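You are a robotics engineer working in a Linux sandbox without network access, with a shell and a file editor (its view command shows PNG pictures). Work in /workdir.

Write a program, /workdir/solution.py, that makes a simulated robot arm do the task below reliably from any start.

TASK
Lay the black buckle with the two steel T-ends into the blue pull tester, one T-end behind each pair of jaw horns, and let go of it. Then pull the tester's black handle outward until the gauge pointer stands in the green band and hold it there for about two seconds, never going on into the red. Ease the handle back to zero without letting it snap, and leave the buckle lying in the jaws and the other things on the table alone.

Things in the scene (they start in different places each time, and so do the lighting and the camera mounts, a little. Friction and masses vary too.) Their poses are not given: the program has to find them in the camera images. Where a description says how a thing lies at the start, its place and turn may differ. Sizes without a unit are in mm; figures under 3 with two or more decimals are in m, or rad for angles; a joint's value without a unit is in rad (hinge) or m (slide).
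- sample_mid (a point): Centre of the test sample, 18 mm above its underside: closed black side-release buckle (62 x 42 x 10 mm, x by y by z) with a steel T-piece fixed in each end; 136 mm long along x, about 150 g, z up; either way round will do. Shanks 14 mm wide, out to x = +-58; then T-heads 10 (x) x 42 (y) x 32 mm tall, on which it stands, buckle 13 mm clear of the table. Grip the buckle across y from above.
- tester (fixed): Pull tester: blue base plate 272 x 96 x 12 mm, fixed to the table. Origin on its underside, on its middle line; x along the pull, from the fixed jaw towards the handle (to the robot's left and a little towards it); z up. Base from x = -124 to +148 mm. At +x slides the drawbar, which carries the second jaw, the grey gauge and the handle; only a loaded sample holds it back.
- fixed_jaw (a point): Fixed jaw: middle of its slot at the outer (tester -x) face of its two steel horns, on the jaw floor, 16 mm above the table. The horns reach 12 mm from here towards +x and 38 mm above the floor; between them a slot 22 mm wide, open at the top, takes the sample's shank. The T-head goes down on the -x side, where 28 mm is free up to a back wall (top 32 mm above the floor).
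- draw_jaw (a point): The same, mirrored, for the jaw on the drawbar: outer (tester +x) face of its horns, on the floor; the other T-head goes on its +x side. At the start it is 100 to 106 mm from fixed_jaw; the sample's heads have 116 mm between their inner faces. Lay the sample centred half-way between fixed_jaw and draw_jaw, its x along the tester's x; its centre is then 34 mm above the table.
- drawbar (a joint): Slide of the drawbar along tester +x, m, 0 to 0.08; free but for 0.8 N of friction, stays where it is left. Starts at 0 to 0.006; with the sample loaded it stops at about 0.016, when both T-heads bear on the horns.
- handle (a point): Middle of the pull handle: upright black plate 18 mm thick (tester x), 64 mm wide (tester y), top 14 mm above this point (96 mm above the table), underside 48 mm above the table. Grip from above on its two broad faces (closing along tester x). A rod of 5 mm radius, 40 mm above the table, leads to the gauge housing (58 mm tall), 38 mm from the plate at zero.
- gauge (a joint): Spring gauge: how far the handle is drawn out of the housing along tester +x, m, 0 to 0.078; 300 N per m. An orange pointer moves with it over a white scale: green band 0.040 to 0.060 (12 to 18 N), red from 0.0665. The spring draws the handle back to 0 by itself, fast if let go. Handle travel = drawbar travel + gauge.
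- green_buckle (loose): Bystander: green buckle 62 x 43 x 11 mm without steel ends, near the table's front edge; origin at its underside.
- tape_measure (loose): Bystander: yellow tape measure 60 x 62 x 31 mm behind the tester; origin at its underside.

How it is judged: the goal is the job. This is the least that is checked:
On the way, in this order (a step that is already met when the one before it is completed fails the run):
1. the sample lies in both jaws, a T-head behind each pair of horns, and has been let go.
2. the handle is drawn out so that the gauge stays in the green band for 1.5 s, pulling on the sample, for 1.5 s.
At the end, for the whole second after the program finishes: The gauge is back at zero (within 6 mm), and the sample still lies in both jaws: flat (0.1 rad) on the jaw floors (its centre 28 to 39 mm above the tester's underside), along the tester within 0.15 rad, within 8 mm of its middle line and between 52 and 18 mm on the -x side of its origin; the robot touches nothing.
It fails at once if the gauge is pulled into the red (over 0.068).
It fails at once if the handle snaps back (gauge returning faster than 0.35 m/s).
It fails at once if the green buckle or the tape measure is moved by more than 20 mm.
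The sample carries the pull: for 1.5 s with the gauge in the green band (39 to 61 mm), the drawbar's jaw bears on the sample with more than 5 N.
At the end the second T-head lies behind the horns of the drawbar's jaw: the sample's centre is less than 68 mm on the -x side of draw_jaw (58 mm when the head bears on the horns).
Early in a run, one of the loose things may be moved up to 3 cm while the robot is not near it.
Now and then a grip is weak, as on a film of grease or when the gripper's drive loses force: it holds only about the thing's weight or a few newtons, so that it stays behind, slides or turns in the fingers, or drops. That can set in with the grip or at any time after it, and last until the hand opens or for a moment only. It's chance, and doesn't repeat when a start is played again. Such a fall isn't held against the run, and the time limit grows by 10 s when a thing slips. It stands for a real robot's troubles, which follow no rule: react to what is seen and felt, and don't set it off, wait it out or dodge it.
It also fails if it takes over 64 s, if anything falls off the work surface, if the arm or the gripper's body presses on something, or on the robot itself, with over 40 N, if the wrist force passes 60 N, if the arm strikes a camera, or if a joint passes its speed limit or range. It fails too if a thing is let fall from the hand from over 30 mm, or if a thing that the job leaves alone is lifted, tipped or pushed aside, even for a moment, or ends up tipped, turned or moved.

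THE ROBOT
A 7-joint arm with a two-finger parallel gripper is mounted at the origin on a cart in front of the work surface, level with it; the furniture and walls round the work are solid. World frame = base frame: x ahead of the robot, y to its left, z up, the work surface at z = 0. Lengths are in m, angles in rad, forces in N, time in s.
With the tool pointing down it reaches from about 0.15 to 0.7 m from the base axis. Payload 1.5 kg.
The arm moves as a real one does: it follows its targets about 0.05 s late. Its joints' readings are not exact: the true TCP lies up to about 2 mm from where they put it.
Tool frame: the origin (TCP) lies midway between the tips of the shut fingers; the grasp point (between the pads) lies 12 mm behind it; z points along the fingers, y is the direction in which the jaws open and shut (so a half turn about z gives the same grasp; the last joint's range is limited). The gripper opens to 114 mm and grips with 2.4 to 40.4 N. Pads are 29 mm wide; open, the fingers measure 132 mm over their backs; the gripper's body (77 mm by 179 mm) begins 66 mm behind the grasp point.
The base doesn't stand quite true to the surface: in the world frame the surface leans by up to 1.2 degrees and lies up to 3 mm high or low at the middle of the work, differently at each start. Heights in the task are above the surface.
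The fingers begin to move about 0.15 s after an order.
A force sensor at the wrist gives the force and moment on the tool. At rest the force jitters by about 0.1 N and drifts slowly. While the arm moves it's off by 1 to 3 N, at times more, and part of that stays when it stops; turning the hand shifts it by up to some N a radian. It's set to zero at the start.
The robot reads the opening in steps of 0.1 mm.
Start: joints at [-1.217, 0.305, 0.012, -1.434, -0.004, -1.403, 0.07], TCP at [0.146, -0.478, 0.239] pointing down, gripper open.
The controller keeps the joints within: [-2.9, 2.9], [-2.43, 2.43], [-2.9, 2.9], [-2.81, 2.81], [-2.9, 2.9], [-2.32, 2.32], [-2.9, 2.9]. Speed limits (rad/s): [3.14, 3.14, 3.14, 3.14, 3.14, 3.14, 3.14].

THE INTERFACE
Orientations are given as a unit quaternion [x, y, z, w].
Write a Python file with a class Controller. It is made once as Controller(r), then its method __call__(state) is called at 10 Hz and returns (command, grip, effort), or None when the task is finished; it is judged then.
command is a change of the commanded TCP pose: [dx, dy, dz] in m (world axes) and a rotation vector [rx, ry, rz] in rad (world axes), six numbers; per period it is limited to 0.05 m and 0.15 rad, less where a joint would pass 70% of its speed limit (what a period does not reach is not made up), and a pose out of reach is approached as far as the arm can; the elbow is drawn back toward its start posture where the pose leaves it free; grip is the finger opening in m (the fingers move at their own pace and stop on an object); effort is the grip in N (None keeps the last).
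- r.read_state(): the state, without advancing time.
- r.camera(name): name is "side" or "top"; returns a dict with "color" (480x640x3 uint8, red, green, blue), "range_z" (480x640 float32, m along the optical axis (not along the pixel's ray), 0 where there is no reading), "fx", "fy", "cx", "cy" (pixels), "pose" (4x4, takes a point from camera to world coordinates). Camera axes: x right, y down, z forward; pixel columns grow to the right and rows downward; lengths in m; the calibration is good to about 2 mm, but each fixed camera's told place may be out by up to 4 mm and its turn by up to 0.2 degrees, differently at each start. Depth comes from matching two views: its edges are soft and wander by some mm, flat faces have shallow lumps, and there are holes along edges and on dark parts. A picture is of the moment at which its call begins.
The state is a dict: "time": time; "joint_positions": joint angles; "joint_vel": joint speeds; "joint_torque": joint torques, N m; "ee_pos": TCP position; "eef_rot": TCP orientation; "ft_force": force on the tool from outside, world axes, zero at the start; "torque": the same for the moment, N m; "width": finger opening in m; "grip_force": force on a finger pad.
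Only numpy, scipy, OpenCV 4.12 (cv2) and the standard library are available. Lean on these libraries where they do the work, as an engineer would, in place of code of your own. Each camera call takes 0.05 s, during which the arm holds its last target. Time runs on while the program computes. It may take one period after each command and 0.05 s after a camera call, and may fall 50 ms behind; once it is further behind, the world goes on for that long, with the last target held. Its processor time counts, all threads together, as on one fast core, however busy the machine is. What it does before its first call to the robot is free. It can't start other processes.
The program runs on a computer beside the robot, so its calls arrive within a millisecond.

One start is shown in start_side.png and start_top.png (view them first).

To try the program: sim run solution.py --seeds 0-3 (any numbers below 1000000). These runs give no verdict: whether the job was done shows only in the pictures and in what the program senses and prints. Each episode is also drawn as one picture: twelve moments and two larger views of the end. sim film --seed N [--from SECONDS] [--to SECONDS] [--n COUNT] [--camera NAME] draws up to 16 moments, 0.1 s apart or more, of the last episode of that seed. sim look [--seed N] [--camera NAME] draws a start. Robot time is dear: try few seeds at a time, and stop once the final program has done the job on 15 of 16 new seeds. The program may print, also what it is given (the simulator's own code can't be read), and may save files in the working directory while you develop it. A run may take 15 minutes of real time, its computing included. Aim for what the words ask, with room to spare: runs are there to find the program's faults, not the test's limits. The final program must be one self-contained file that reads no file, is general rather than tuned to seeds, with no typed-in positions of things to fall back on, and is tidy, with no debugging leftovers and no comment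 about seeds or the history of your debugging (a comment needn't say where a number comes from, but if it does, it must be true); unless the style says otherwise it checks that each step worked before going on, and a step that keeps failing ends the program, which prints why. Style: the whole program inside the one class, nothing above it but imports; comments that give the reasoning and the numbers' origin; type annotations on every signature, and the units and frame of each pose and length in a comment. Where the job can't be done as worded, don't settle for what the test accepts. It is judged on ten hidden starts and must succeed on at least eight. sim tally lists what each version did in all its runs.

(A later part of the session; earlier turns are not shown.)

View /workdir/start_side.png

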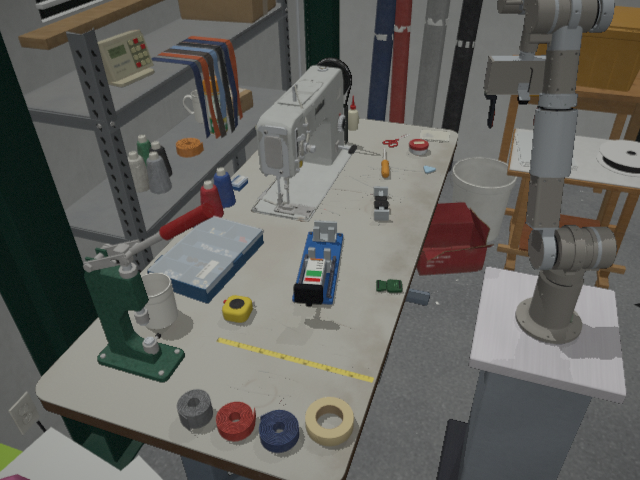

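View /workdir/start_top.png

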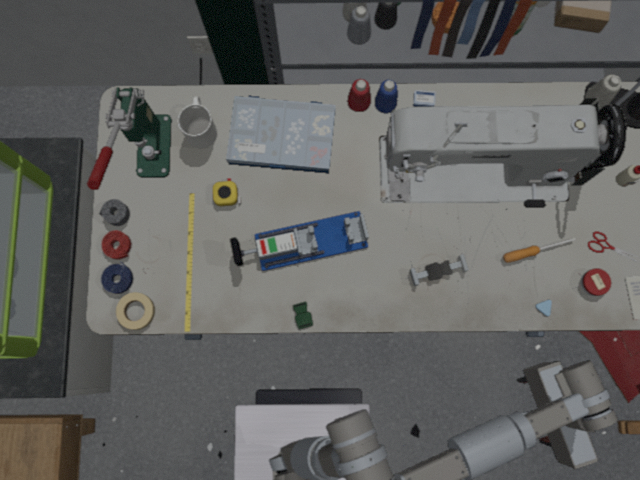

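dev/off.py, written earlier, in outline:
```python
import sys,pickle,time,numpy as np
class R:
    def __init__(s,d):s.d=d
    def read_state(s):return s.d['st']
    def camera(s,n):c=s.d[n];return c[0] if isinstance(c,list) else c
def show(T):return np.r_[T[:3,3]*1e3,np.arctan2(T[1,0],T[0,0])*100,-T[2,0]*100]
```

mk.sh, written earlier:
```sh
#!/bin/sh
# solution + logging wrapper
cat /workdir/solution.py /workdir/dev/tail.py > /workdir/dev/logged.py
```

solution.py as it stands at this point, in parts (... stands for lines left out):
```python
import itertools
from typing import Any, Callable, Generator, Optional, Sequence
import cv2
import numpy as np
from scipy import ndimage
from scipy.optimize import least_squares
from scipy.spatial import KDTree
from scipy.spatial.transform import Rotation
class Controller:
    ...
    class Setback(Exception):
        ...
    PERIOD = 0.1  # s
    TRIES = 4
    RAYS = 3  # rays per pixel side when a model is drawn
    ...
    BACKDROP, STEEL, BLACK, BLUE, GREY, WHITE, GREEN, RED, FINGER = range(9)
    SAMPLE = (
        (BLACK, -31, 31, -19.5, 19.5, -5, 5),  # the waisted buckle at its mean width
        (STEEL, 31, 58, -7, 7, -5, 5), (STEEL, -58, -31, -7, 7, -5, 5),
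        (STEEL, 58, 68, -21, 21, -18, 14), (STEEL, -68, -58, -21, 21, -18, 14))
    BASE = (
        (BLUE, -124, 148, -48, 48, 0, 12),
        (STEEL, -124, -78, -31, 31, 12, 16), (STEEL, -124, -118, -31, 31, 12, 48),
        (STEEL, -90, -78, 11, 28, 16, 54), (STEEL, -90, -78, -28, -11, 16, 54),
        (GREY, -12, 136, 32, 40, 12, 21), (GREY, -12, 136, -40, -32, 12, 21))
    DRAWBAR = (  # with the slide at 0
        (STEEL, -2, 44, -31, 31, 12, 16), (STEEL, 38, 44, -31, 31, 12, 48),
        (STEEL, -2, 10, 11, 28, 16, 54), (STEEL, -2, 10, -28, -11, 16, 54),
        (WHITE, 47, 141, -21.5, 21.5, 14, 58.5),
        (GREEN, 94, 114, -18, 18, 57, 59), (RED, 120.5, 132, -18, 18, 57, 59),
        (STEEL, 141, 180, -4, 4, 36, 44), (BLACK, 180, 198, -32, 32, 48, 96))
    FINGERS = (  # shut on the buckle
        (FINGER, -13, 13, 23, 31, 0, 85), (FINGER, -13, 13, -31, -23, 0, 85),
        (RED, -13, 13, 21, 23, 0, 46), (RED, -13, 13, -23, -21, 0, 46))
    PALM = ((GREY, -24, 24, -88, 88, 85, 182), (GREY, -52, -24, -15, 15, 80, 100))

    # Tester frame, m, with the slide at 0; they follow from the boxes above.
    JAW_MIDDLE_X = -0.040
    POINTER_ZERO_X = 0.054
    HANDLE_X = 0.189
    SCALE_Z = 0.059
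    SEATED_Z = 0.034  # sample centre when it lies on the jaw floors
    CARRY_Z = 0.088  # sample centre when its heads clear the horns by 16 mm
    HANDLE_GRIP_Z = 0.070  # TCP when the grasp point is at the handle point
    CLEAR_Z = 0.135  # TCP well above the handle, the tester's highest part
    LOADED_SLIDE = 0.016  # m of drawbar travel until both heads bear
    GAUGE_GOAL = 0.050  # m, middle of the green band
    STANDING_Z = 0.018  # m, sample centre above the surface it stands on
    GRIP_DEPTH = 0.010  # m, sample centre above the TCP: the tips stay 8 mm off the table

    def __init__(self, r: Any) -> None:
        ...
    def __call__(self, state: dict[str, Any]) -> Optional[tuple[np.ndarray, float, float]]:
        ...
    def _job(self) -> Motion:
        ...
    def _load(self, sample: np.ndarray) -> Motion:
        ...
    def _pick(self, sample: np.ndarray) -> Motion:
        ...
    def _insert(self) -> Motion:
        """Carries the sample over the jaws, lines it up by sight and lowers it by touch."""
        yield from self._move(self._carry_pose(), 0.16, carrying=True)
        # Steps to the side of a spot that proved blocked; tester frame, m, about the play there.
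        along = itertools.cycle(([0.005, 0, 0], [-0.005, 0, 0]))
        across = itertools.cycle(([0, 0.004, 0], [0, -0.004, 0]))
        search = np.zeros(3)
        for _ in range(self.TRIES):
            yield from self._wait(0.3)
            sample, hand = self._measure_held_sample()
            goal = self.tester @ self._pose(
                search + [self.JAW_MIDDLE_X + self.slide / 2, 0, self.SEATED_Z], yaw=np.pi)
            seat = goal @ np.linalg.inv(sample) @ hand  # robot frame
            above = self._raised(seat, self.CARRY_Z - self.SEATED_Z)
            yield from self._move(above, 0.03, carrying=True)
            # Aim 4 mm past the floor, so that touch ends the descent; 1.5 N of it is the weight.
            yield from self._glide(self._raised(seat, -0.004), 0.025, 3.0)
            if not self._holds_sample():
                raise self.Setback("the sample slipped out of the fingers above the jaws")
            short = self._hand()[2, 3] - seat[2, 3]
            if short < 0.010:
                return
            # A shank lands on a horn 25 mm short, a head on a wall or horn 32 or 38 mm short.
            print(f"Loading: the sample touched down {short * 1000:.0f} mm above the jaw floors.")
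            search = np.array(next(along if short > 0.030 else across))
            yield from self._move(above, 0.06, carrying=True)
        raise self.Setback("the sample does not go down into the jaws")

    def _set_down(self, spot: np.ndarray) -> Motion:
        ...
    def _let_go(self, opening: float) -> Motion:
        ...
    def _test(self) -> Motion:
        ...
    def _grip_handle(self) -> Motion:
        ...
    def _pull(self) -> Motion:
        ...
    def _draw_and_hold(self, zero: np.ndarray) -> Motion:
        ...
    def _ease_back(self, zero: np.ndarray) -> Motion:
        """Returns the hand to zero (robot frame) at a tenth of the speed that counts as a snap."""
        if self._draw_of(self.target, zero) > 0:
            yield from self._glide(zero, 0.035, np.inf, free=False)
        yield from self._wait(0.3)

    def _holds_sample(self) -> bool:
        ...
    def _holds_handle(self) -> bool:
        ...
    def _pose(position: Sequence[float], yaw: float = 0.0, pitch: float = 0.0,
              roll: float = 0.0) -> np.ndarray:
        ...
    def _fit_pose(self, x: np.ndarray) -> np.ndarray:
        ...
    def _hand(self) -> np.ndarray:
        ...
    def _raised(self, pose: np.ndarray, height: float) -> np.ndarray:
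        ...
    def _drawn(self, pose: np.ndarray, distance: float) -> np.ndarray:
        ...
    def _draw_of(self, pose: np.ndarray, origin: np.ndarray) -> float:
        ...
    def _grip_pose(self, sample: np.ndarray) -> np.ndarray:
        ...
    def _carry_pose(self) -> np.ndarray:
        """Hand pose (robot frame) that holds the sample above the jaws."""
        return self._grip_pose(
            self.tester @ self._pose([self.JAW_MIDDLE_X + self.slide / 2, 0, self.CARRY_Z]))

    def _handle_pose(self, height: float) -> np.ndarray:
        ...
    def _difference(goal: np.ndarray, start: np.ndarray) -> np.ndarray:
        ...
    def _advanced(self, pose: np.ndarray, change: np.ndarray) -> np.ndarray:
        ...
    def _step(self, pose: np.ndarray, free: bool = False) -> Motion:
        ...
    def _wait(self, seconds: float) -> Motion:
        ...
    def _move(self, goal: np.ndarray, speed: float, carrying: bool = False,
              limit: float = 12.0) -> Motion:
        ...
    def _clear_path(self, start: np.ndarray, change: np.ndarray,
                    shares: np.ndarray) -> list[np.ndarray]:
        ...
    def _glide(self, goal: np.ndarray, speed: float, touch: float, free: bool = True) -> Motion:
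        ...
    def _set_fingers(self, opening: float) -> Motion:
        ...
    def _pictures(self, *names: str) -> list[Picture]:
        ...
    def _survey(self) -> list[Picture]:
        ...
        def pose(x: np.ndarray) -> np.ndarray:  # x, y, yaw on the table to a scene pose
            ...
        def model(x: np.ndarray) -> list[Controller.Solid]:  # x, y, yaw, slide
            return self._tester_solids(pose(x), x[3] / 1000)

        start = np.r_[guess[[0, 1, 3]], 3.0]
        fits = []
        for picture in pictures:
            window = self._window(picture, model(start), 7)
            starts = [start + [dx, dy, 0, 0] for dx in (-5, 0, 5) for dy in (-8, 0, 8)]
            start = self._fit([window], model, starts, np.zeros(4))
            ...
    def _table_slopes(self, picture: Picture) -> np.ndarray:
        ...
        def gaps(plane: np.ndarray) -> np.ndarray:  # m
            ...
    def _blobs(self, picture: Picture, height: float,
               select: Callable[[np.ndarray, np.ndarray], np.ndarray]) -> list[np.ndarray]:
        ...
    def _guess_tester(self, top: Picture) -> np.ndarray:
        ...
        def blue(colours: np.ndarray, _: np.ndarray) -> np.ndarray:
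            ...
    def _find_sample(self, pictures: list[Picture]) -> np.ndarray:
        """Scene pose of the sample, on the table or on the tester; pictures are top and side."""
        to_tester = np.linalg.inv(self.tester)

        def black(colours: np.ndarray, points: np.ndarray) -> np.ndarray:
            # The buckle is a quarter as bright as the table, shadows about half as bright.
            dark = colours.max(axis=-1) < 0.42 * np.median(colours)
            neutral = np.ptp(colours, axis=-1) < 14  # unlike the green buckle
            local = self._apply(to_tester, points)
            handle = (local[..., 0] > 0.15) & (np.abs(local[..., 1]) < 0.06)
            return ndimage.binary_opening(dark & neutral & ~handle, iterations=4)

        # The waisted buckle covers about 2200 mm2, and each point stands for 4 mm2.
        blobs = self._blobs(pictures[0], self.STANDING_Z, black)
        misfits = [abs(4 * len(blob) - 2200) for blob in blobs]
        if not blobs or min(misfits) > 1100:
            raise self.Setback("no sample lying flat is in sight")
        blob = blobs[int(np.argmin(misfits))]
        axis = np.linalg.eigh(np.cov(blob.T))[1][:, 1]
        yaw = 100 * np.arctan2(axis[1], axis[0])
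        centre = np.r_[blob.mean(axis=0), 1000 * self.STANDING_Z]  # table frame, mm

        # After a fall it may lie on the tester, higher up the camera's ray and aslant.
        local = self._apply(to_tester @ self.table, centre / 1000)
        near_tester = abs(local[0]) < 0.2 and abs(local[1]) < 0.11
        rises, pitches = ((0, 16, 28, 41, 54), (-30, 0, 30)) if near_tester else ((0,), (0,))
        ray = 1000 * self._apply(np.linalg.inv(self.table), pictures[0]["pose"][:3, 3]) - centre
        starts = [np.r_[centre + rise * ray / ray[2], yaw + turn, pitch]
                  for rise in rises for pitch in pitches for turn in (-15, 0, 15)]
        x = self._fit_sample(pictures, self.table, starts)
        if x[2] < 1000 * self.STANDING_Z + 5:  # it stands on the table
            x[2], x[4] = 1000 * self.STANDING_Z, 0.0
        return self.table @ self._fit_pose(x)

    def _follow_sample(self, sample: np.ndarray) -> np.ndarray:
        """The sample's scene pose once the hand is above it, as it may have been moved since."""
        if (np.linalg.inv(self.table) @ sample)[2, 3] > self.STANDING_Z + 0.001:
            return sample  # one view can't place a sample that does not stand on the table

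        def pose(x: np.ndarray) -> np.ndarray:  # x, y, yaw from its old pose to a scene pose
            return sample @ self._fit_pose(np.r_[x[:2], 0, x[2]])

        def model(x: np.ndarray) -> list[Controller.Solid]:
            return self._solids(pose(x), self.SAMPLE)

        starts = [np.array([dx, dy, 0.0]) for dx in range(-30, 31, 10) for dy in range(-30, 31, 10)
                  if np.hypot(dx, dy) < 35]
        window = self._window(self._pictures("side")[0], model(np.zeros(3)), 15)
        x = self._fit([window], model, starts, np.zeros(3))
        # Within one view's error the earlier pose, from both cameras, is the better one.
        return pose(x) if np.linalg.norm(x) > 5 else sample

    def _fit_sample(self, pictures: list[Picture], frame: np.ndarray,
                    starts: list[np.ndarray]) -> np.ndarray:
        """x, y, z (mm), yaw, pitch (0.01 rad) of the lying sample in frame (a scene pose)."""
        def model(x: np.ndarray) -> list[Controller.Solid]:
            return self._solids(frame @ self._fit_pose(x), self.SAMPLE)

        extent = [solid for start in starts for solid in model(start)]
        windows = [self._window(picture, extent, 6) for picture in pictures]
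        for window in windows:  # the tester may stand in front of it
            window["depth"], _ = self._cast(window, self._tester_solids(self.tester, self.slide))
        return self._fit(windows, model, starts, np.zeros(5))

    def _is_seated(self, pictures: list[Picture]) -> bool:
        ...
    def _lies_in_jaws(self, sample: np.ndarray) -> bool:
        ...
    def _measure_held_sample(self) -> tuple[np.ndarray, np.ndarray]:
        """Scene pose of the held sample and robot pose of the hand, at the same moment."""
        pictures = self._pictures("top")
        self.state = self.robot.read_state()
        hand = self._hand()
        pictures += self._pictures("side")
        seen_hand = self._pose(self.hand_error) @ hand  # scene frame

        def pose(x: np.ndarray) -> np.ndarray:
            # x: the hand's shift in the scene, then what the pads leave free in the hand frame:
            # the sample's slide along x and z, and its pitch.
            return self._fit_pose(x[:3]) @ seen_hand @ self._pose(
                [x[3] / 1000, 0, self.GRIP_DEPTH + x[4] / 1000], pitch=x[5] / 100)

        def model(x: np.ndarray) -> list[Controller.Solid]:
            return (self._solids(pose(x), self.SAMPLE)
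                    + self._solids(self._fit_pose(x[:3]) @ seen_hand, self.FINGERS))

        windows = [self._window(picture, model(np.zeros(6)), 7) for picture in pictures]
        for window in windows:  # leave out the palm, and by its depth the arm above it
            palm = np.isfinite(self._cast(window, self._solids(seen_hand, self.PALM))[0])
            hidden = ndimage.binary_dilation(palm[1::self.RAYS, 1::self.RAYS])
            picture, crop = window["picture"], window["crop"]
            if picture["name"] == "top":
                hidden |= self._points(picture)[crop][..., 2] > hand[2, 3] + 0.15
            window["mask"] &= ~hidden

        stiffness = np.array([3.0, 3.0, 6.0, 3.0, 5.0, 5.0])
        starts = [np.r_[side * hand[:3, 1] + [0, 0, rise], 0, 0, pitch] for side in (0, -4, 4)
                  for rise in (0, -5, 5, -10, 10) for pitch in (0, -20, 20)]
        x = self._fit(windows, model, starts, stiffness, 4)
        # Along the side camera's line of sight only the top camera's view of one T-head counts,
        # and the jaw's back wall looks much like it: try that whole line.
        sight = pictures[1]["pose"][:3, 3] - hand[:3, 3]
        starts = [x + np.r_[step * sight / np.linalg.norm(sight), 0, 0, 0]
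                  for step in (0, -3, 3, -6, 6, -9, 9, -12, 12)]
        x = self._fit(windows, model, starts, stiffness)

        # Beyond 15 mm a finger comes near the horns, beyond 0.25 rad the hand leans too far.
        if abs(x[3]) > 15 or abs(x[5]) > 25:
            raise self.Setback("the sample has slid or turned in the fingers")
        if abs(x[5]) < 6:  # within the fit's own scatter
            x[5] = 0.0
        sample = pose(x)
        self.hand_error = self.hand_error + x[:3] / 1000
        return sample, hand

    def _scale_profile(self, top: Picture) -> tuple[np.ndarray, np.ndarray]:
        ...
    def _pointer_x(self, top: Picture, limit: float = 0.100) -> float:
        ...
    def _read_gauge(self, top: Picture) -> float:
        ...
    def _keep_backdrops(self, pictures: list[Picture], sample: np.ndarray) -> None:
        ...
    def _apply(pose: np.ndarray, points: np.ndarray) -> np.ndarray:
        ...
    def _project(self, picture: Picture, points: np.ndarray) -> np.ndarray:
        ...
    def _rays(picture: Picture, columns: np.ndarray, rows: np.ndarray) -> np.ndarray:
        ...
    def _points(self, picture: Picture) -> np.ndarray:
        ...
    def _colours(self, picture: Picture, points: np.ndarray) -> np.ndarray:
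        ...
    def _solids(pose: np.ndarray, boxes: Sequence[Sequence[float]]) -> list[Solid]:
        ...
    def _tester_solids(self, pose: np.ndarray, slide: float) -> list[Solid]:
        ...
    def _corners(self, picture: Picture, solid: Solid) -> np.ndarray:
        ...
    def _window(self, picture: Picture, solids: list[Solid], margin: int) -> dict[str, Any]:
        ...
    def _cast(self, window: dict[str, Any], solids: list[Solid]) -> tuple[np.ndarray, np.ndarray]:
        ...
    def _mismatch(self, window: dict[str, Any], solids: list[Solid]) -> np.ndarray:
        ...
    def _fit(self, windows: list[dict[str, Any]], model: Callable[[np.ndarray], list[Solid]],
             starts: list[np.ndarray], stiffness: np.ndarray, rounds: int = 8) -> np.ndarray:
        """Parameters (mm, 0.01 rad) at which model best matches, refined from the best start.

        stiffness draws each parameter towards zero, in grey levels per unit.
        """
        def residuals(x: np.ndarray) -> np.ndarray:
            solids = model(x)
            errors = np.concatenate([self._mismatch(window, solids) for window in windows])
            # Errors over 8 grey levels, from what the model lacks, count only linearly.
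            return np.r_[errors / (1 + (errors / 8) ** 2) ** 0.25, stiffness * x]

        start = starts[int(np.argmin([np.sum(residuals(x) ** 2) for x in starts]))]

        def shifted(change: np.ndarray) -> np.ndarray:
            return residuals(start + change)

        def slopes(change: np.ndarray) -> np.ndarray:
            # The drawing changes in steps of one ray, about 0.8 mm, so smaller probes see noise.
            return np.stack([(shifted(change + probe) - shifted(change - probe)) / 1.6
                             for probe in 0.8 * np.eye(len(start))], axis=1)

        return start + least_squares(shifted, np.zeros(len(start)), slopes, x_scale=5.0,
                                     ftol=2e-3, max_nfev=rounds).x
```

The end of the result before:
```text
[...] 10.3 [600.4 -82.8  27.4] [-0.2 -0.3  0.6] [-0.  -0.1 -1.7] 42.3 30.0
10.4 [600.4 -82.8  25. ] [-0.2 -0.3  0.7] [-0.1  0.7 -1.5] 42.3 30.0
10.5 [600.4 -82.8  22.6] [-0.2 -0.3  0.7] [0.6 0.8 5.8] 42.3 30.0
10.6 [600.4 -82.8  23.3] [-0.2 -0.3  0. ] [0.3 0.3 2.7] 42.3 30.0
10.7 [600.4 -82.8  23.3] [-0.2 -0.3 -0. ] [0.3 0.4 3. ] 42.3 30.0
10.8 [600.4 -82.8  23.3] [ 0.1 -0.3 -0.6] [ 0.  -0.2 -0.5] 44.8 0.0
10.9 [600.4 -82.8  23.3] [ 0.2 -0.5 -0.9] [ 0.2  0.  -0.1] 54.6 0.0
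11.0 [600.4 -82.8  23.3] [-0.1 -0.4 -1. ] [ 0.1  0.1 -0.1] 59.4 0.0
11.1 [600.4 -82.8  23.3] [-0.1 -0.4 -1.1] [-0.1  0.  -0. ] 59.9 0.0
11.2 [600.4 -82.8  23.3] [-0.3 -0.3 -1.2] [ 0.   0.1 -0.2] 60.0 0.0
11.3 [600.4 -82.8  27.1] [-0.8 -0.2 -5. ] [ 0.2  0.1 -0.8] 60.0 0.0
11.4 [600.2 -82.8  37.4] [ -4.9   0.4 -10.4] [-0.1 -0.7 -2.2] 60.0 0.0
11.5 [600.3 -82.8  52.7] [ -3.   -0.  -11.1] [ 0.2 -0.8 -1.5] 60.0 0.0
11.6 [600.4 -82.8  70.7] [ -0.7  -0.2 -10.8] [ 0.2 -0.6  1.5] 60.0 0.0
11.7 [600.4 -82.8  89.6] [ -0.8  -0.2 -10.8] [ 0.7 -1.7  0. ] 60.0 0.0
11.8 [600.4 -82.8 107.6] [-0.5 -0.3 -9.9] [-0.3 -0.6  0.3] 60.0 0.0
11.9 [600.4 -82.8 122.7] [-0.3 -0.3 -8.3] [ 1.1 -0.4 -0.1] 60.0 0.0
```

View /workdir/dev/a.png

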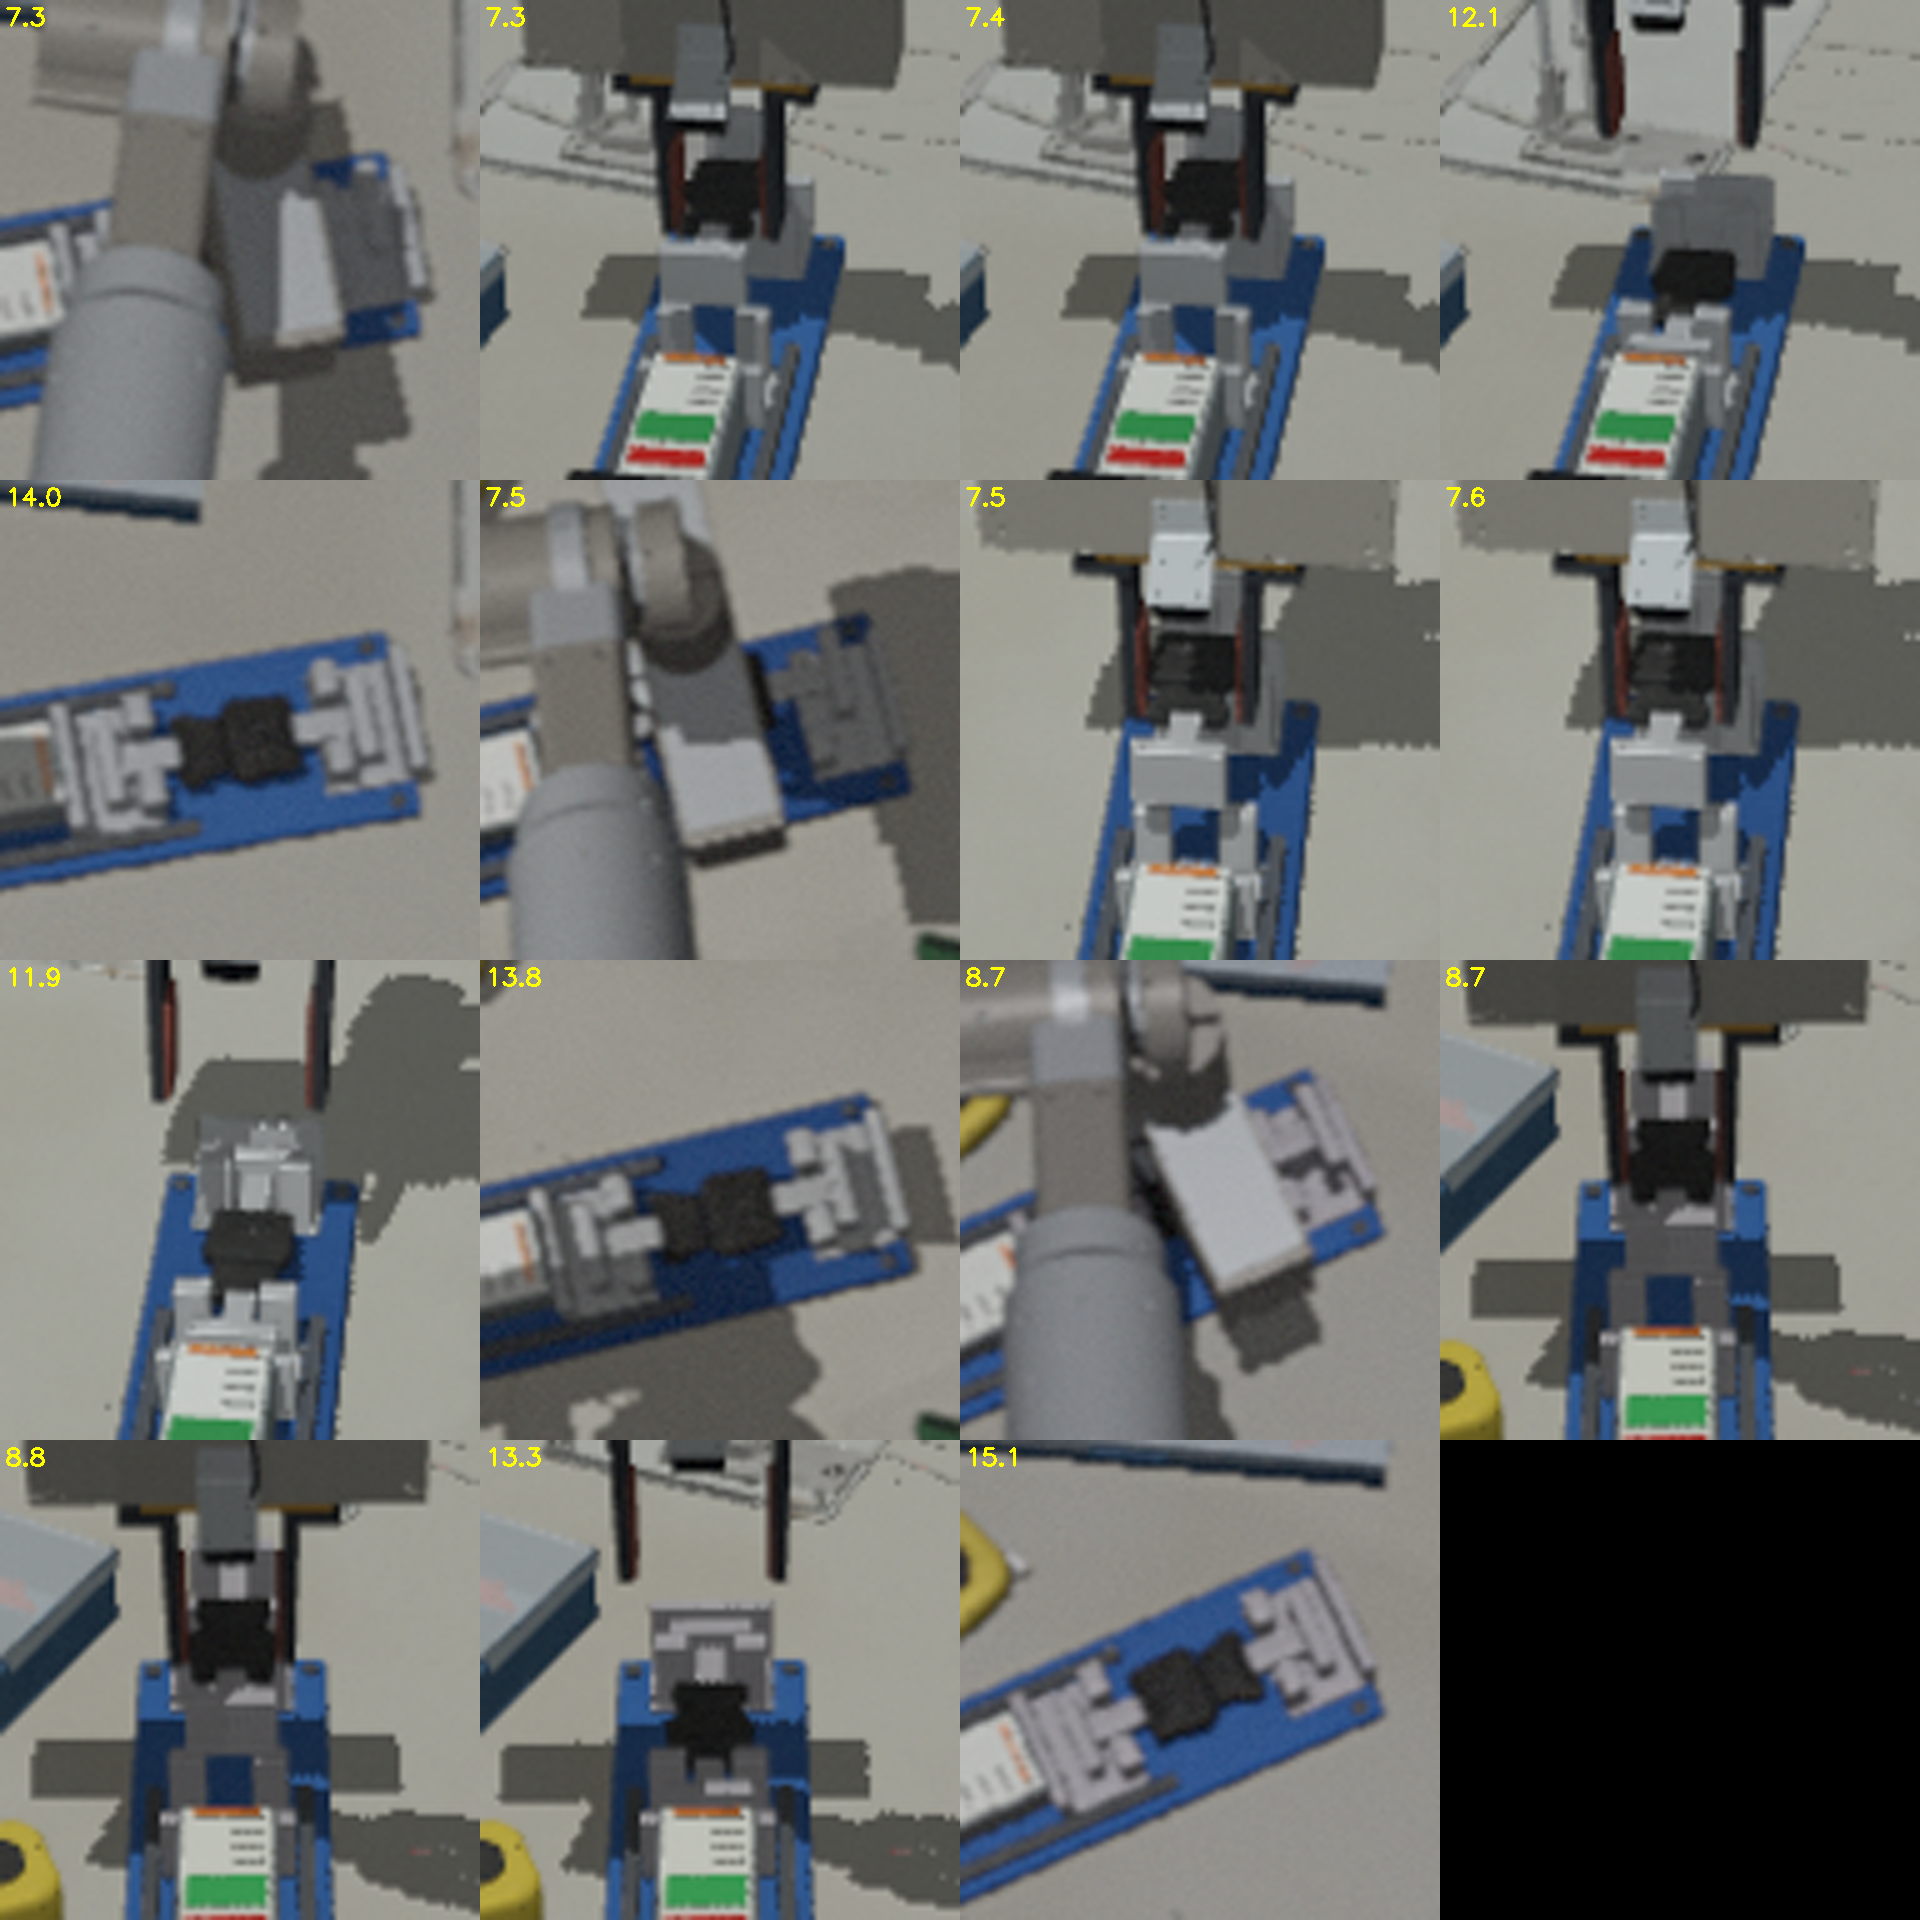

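```bash
cd /workdir/dev; cat > rp.py <<'E'
from off import *
import glob
def replay(f):
    log,pics=pickle.load(open(f,'rb'));d={p['name']:p for p in pics[0][1]};d['st']=log[0]
    r,c,s,p=start(d);return log,pics,r,c,s
def raw(c,p):return dict(p,pose=np.linalg.inv(c.alignment[p['name']])@p['pose'])
def setheld(r,c,pics,i=2):
    r.d=dict(top=raw(c,pics[i][1][0]),side=raw(c,pics[i+1][1][0]),st=pics[i+1][0]);c.hand_error=np.zeros(3)
E
cat > t1.py <<'E'
from rp import *
for f in sorted(glob.glob('run_*.pkl')):
    log,pics,r,c,s=replay(f);I=np.linalg.inv(c.tester)
    k=next(i for i,l in enumerate(log) if l['grip_force']>20 and l['opening']==0);j=next(i for i in range(k,len(log)) if log[i]['opening']>0)
    print(' pick: nominal z %.1f actual'%(s[2,3]*1e3-10),[round(l['ee_pos'][2]*1e3,1) for l in log[k-6:k+2]],'release z',(I@np.r_[log[j]['ee_pos'],1])*1e3,log[j]['ft_force'])
    if '595' in f:
        P=[pics[5][1][0],pics[4][1][0]]
        def model(x):return c._solids(c.tester@c._fit_pose(x),c.SAMPLE)
        Ws=[c._window(p,model(np.array([-37,0,18,0,0]))+model(np.array([-37,0,72,0,0])),6) for p in P]
        for w in Ws:w['depth'],_=c._cast(w,c._tester_solids(c.tester,c.slide))
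        for z in(10,18,26,34,46):
            x=c._fit(Ws,model,[np.array([-37,0,z,0,0.])],np.zeros(5));print(z,x,[int(np.abs(c._mismatch(w,model(x))).sum()) for w in Ws])
E
OMP_NUM_THREADS=1 python3 t1.py
```

```text
[505.2 -34.1   0.  212.7  -0.7] 0.3 [-0.  0.  0.  0. -0.] [ 416.2 -323.7   19.5  122.5    0.6] t 1.43 0.59 gauge -0.0
 pick: nominal z 9.5 actual [np.float64(14.0), np.float64(10.3), np.float64(8.3), np.float64(8.4), np.float64(8.4), np.float64(8.4), np.float64(8.5), np.float64(8.5)] release z [ -39.3   -0.4   22.5 1000. ] [0.5 0.2 4.6]
[505.6  87.3   0.  178.8  -1.6] 5.4 [-0. -0. -0. -0. -0.] [ 507.6 -192.    13.1  265.6   -0.4] t 1.55 0.89 gauge -0.5
 pick: nominal z 3.1 actual [np.float64(8.4), np.float64(4.6), np.float64(2.6), np.float64(2.5), np.float64(2.4), np.float64(2.1), np.float64(2.2), np.float64(2.2)] release z [ -37.     6.9   26.9 1000. ] [-0.2  0.6  4.2]
[595.2 -46.7  -0.  175.7  -1.2] 5.4 [-0.   0.1  0.   0.   0. ] [ 431.1 -224.4   15.9  289.6   -0.3] t 1.56 0.67 gauge -0.0
 pick: nominal z 5.9 actual [np.float64(11.8), np.float64(8.0), np.float64(6.0), np.float64(5.9), np.float64(5.7), np.float64(5.5), np.float64(5.7), np.float64(5.7)] release z [ -36.5    1.7   23.7 1000. ] [0.3 0.3 2.7]
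10 [-37.8  -3.6   8.7   0.1   1.9] [36070, 55365]
18 [-36.4  -0.9  25.5   0.1   2.7] [36688, 49267]
26 [-35.7   0.2  31.7   0.5   0.7] [37741, 43456]
34 [-35.7   0.7  34.4   0.4  -0.2] [38651, 41044]
46 [-34.8   2.   40.4   0.9  -2.3] [39683, 45058]
[597.4  60.8   0.1 198.2   0.8] 1.9 [-0. -0. -0. -0. -0.] [ 562.9 -373.4   16.2  296.8    2.4] t 1.93 0.67 gauge 0.5
 pick: nominal z 6.2 actual [np.float64(13.3), np.float64(9.4), np.float64(7.2), np.float64(7.2), np.float64(7.1), np.float64(6.8), np.float64(6.6), np.float64(6.7)] release z [ -34.7   -0.8   28.7 1000. ] [-1.9  0.7  7. ]
```

```bash
cd /workdir; cat > dev/ed.py <<'E'
class Ed:
    def __enter__(s):s.s=open('/workdir/solution.py').read();return s.rep
    def rep(s,a,b):
        assert s.s.count(a)==1,(s.s.count(a),a)
        s.s=s.s.replace(a,b)
    def __exit__(s,t,*a):
        if t is None:open('/workdir/solution.py','w').write(s.s)
E
cd dev; python3 - <<'E'
from ed import Ed
with Ed() as rep:
    rep('''    CARRY_Z = 0.088  # sample centre when its heads clear the horns by 16 mm
''','''    CARRY_Z = 0.092  # sample centre when its heads clear the horns by 20 mm
    INSPECT_X = 0.0  # sample centre when one head shows against the blue plate, even in shadow
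''')
    rep('''        yield from self._move(self._carry_pose(), 0.16, carrying=True)
        # Steps''','''        # Steps''')
    rep('''            yield from self._wait(0.3)
            sample, hand''','''            yield from self._move(self._carry_pose(), 0.16, carrying=True)
            yield from self._wait(0.3)
            sample, hand''')
    rep("yield from self._move(above, 0.03, carrying=True)","yield from self._move(above, 0.06, carrying=True)")
    rep('''that holds the sample above the jaws."""
        return self._grip_pose(
            self.tester @ self._pose([self.JAW_MIDDLE_X + self.slide / 2, 0, self.CARRY_Z]))''','''that shows the sample to both cameras above the tester."""
        return self._grip_pose(self.tester @ self._pose([self.INSPECT_X, 0, self.CARRY_Z]))''')
    rep('''        starts = [np.r_[centre + rise * ray / ray[2], yaw + turn, pitch]
                  for rise in rises for pitch in pitches for turn in (-15, 0, 15)]
        x = self._fit_sample(pictures, self.table, starts)
''','''        x = self._fit_sample(pictures, [
            [np.r_[centre + rise * ray / ray[2], yaw + turn, pitch]
             for pitch in pitches for turn in (-12, 0, 12)] for rise in rises])
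''')
    rep('''    def _fit_sample(self, pictures: list[Picture], frame: np.ndarray,
                    starts: list[np.ndarray]) -> np.ndarray:
        """x, y, z (mm), yaw, pitch (0.01 rad) of the lying sample in frame (a scene pose)."""''','''    def _fit_sample(self, pictures: list[Picture], groups: list[list[np.ndarray]]) -> np.ndarray:
        """x, y, z (mm), yaw, pitch (0.01 rad) of the lying sample in the table frame."""''')
    rep("self._solids(frame @ self._fit_pose(x), self.SAMPLE)","self._solids(self.table @ self._fit_pose(x), self.SAMPLE)")
    rep("for start in starts for solid in model(start)]","for starts in groups for start in starts for solid in model(start)]")
    rep("self._fit(windows, model, starts, np.zeros(5))","self._fit(windows, model, groups, np.zeros(5))")
    rep("self._fit([window], model, starts, np.zeros(4))","self._fit([window], model, [starts], np.zeros(4))")
    rep("self._fit([window], model, starts, np.zeros(3))","self._fit([window], model, [starts], np.zeros(3))")
    rep("stiffness = np.array([3.0, 3.0, 6.0, 3.0, 5.0, 5.0])","stiffness = np.array([5.0, 5.0, 8.0, 4.0, 6.0, 6.0])")
    rep('''        starts = [np.r_[side * hand[:3, 1] + [0, 0, rise], 0, 0, pitch] for side in (0, -4, 4)
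                  for rise in (0, -5, 5, -10, 10) for pitch in (0, -20, 20)]
        x = self._fit(windows, model, starts, stiffness, 4)
        # Along the side camera's line of sight only the top camera's view of one T-head counts,
        # and the jaw's back wall looks much like it: try that whole line.
''','''        starts = [np.r_[side * hand[:3, 1] + [0, 0, rise], 0, 0, pitch] for side in (0, -4, 4)
                  for rise in (0, -5, 5, -10, 10) for pitch in (0, -20, 20)]
        x = self._fit(windows, model, [starts], stiffness, 4)
        # Along the side camera's line of sight only the top camera's view of one narrow T-head
        # counts, which is easily missed: try that whole line.
''')
    rep("x = self._fit(windows, model, starts, stiffness)","x = self._fit(windows, model, [starts], stiffness)")
    rep('''             starts: list[np.ndarray], stiffness: np.ndarray, rounds: int = 8) -> np.ndarray:
        """Parameters (mm, 0.01 rad) at which model best matches, refined from the best start.

        stiffness''','''             groups: list[list[np.ndarray]], stiffness: np.ndarray, rounds: int = 10) -> np.ndarray:
        """Parameters (mm, 0.01 rad) at which model best matches the windows.

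        The best start of each group is refined, and the best result is returned.
        stiffness''')
    rep('''        start = starts[int(np.argmin([np.sum(residuals(x) ** 2) for x in starts]))]

        def shifted(change: np.ndarray) -> np.ndarray:
            return residuals(start + change)

        def slopes(change: np.ndarray) -> np.ndarray:''','''        def cost(x: np.ndarray) -> float:
            return float(np.sum(residuals(x) ** 2))

        def shifted(change: np.ndarray, start: np.ndarray) -> np.ndarray:
            return residuals(start + change)

        def slopes(change: np.ndarray, start: np.ndarray) -> np.ndarray:''')
    rep('''            return np.stack([(shifted(change + probe) - shifted(change - probe)) / 1.6
                             for probe in 0.8 * np.eye(len(start))], axis=1)

        return start + least_squares(shifted, np.zeros(len(start)), slopes, x_scale=5.0,
                                     ftol=2e-3, max_nfev=rounds).x
''','''            return np.stack([(shifted(change + probe, start) - shifted(change - probe, start)) / 1.6
                             for probe in 0.8 * np.eye(len(start))], axis=1)

        # Solving for the change from a start keeps the first step to x_scale.
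        results = [start + least_squares(shifted, np.zeros(len(start)), slopes, x_scale=5.0,
                                         ftol=5e-4, max_nfev=rounds, args=(start,)).x
                   for start in (min(starts, key=cost) for starts in groups)]
        return min(results, key=cost)
''')
E
cat > t2.py <<'E'
from rp import *
for f in sorted(glob.glob('run_*.pkl')):
    log,pics,r,c,s=replay(f);I=np.linalg.inv(c.tester)
    t=time.time();print('  seat',show(I@c._find_sample([pics[5][1][0],pics[4][1][0]])),round(time.time()-t,1))
    print('  last',show(I@c._find_sample([p for _,p in pics if len(p)==2][-1])))
E
OMP_NUM_THREADS=1 python3 t2.py; mkdir -p old; mv run_*.pkl old; cd ..; sh dev/mk.sh;  sim run dev/logged.py --seeds 4-7
```

```text
[505.2 -34.1   0.  212.7  -0.7] 0.3 [ 0. -0. -0. -0.  0.] [ 416.2 -323.7   19.5  122.4    0.6] t 1.94 0.66 gauge -0.0
  seat [-39.3  -0.4  32.   -0.3  -0.5] 4.8
  last [-31.5  -0.7  33.8   0.   -0.6]
[505.6  87.3   0.  178.8  -1.6] 5.5 [-0. -0. -0.  0.  0.] [ 507.6 -192.    13.2  265.6   -0.4] t 2.57 1.01 gauge -0.5
  seat [-34.    0.7  33.4   0.2  -0.8] 7.3
  last [-31.4   0.7  34.2   0.1  -1.4]
[595.1 -46.7  -0.  175.7  -1.2] 5.4 [-0.   0.1  0.   0.   0. ] [ 431.1 -224.4   15.9  289.6   -0.3] t 2.49 1.06 gauge -0.0
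  seat [-35.8   0.6  34.2   0.6  -0.3] 6.0
  last [-35.8   0.5  33.6   0.4  -0.7]
[597.4  60.8   0.1 198.2   0.8] 1.9 [-0. -0. -0. -0. -0.] [ 562.9 -373.3   16.2  296.9    2.4] t 2.55 0.94 gauge 0.5
  seat [-40.1  -0.5  32.8   0.4  -0.9] 6.0
  last [-30.5   0.1  34.4   0.7  -0.6]
seed 4: ran (31.97 s, 3.47 s of it while the program computed)
  peaks (forces smoothed over 0.04 s; joint_speed as a share of its limit): {'wrist_N': 17.19, 'joint_speed': 0.52}
  printed:
    0.7 tester [588.9  36.2  -0.  178.3  -0.1] d 5.6
    0.9 sample [ 497.3 -328.    19.3   98.9    0.7] local [-336.6  166.5   18.   -79.4   -0. ]
    8.6 held [ -0.9   2.   93.5 313.7  -0. ] aim -37.2 err [-1.2 -0.2  0.7] inhand [-1.9  0.  11.3 -0.   0. ] w 42.4
    16.4 sample [597.   -1.1  33.6 177.4   0.1] local [-38.1   0.2  33.7  -1.    0.2]
    30.7 sample [596.1   4.5  32.8 178.1  -0.4] local [-32.4  -0.   32.8  -0.2  -0.2]
    Done: sample tested, gauge at zero, sample left in the jaws.
    gauge [35.5 38.5 41.  42.  43.  44.  45.  46.  47.  48.  48.  48.5 49.  49.5 49.5 50.  50.  50.  -0. ]
    /workdir/dev/run_588_36.pkl
seed 5: ran (45.9 s, 6.55 s of it while the program computed)
  peaks (forces smoothed over 0.04 s; joint_speed as a share of its limit): {'wrist_N': 3.76, 'joint_speed': 0.49}
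  printed:
    0.5 tester [561.5 -39.1   0.  186.4  -1.8] d 1.7
    0.8 sample [ 389.5 -235.2   14.7  125.1   -1.7] local [-137.7  221.3   18.   -61.3   -0. ]
    7.8 held [ -0.7   1.5  91.  314.1  -0.1] aim -39.1 err [-0.2 -0.3  1.3] inhand [ 0.   0.   7.4 -0.  -0. ] w 42.3
    14.6 sample [ 716.8 -536.8    8.9  310.1   -0.2] local [-521.1   -4.7   18.   123.7    0. ]
    Loading: the sample does not lie in both jaws.
    19.5 sample [572.3 -76.6  33.1 186.   -1.6] local [-38.4   0.4  33.7  -0.5   0.2]
    23.1 sample [254.  483.3  27.8 300.3  -0.4] local [589.4 143.1  18.  113.9   0. ]
    Loading: the sample does not lie in both jaws.
    27.8 sample [572.5 -76.8  32.9 186.4  -1.6] local [-38.7   0.3  33.5  -0.    0.1]
    31.4 sample [ 724.2 -538.5    8.9 -289.3    0.3] local [-524.9  -11.3   18.   152.6    0. ]
    Loading: the sample does not lie in both jaws.
    36.1 sample [572.5 -76.8  32.8 186.5  -1.6] local [-38.7   0.2  33.5   0.    0.1]
    39.8 sample [ 721.  -541.1    8.8  308.1   -0.2] local [-526.4   -7.5   18.   121.7    0. ]
    Loading: the sample does not lie in both jaws.
    44.6 sample [572.5 -76.9  32.8 186.4  -1.6] local [-38.7   0.3  33.5  -0.    0.1]
    Giving up: the sample was not loaded in 4 tries.
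    gauge []
    /workdir/dev/run_561_-39.pkl
seed 6: ran (1.9 s, 0.5 s of it while the program computed)
  peaks (forces smoothed over 0.04 s; joint_speed as a share of its limit): {'wrist_N': 0.29, 'joint_speed': 0.01}
  printed:
    0.6 tester [584.8 -60.5   0.  189.9  -0.5] d 0.8
    Giving up: no sample lying flat is in sight.
    gauge []
    /workdir/dev/run_584_-60.pkl
seed 7: ran (32.17 s, 4.78 s of it while the program computed)
  peaks (forces smoothed over 0.04 s; joint_speed as a share of its limit): {'wrist_N': 17.15, 'joint_speed': 0.33}
  printed:
    0.7 tester [627.9 -57.7   0.  184.2  -1.1] d 6.0
    2.3 sample [ 572.8 -242.9   14.   236.5    0. ] local [-163.5  102.4   18.    52.3   -0. ]
    9.3 held [ -1.1  -2.1  92.6 313.9  -0.3] aim -37.0 err [3.4 0.4 0.8] inhand [-1.2  0.   9.4  0.   0. ] w 42.4
    17.1 sample [637.4 -94.3  33.1 184.6  -2.1] local [-37.4   0.   33.6   0.3  -0.9]
    30.9 sample [635.9 -89.   33.4 184.1  -1. ] local [-32.   -0.   33.7  -0.2   0.1]
    Done: sample tested, gauge at zero, sample left in the jaws.
    gauge [38.5 41.  41.5 43.5 44.5 45.  46.5 47.  47.5 48.5 49.  49.  49.  49.5 49.5 50.  -0. ]
    /workdir/dev/run_627_-57.pkl
seed 4 drawn, picture: /workdir/pics/film_15_4.png
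seed 5 drawn, picture: /workdir/pics/film_15_5.png
seed 7 drawn, picture: /workdir/pics/film_15_7.png
4 run
```

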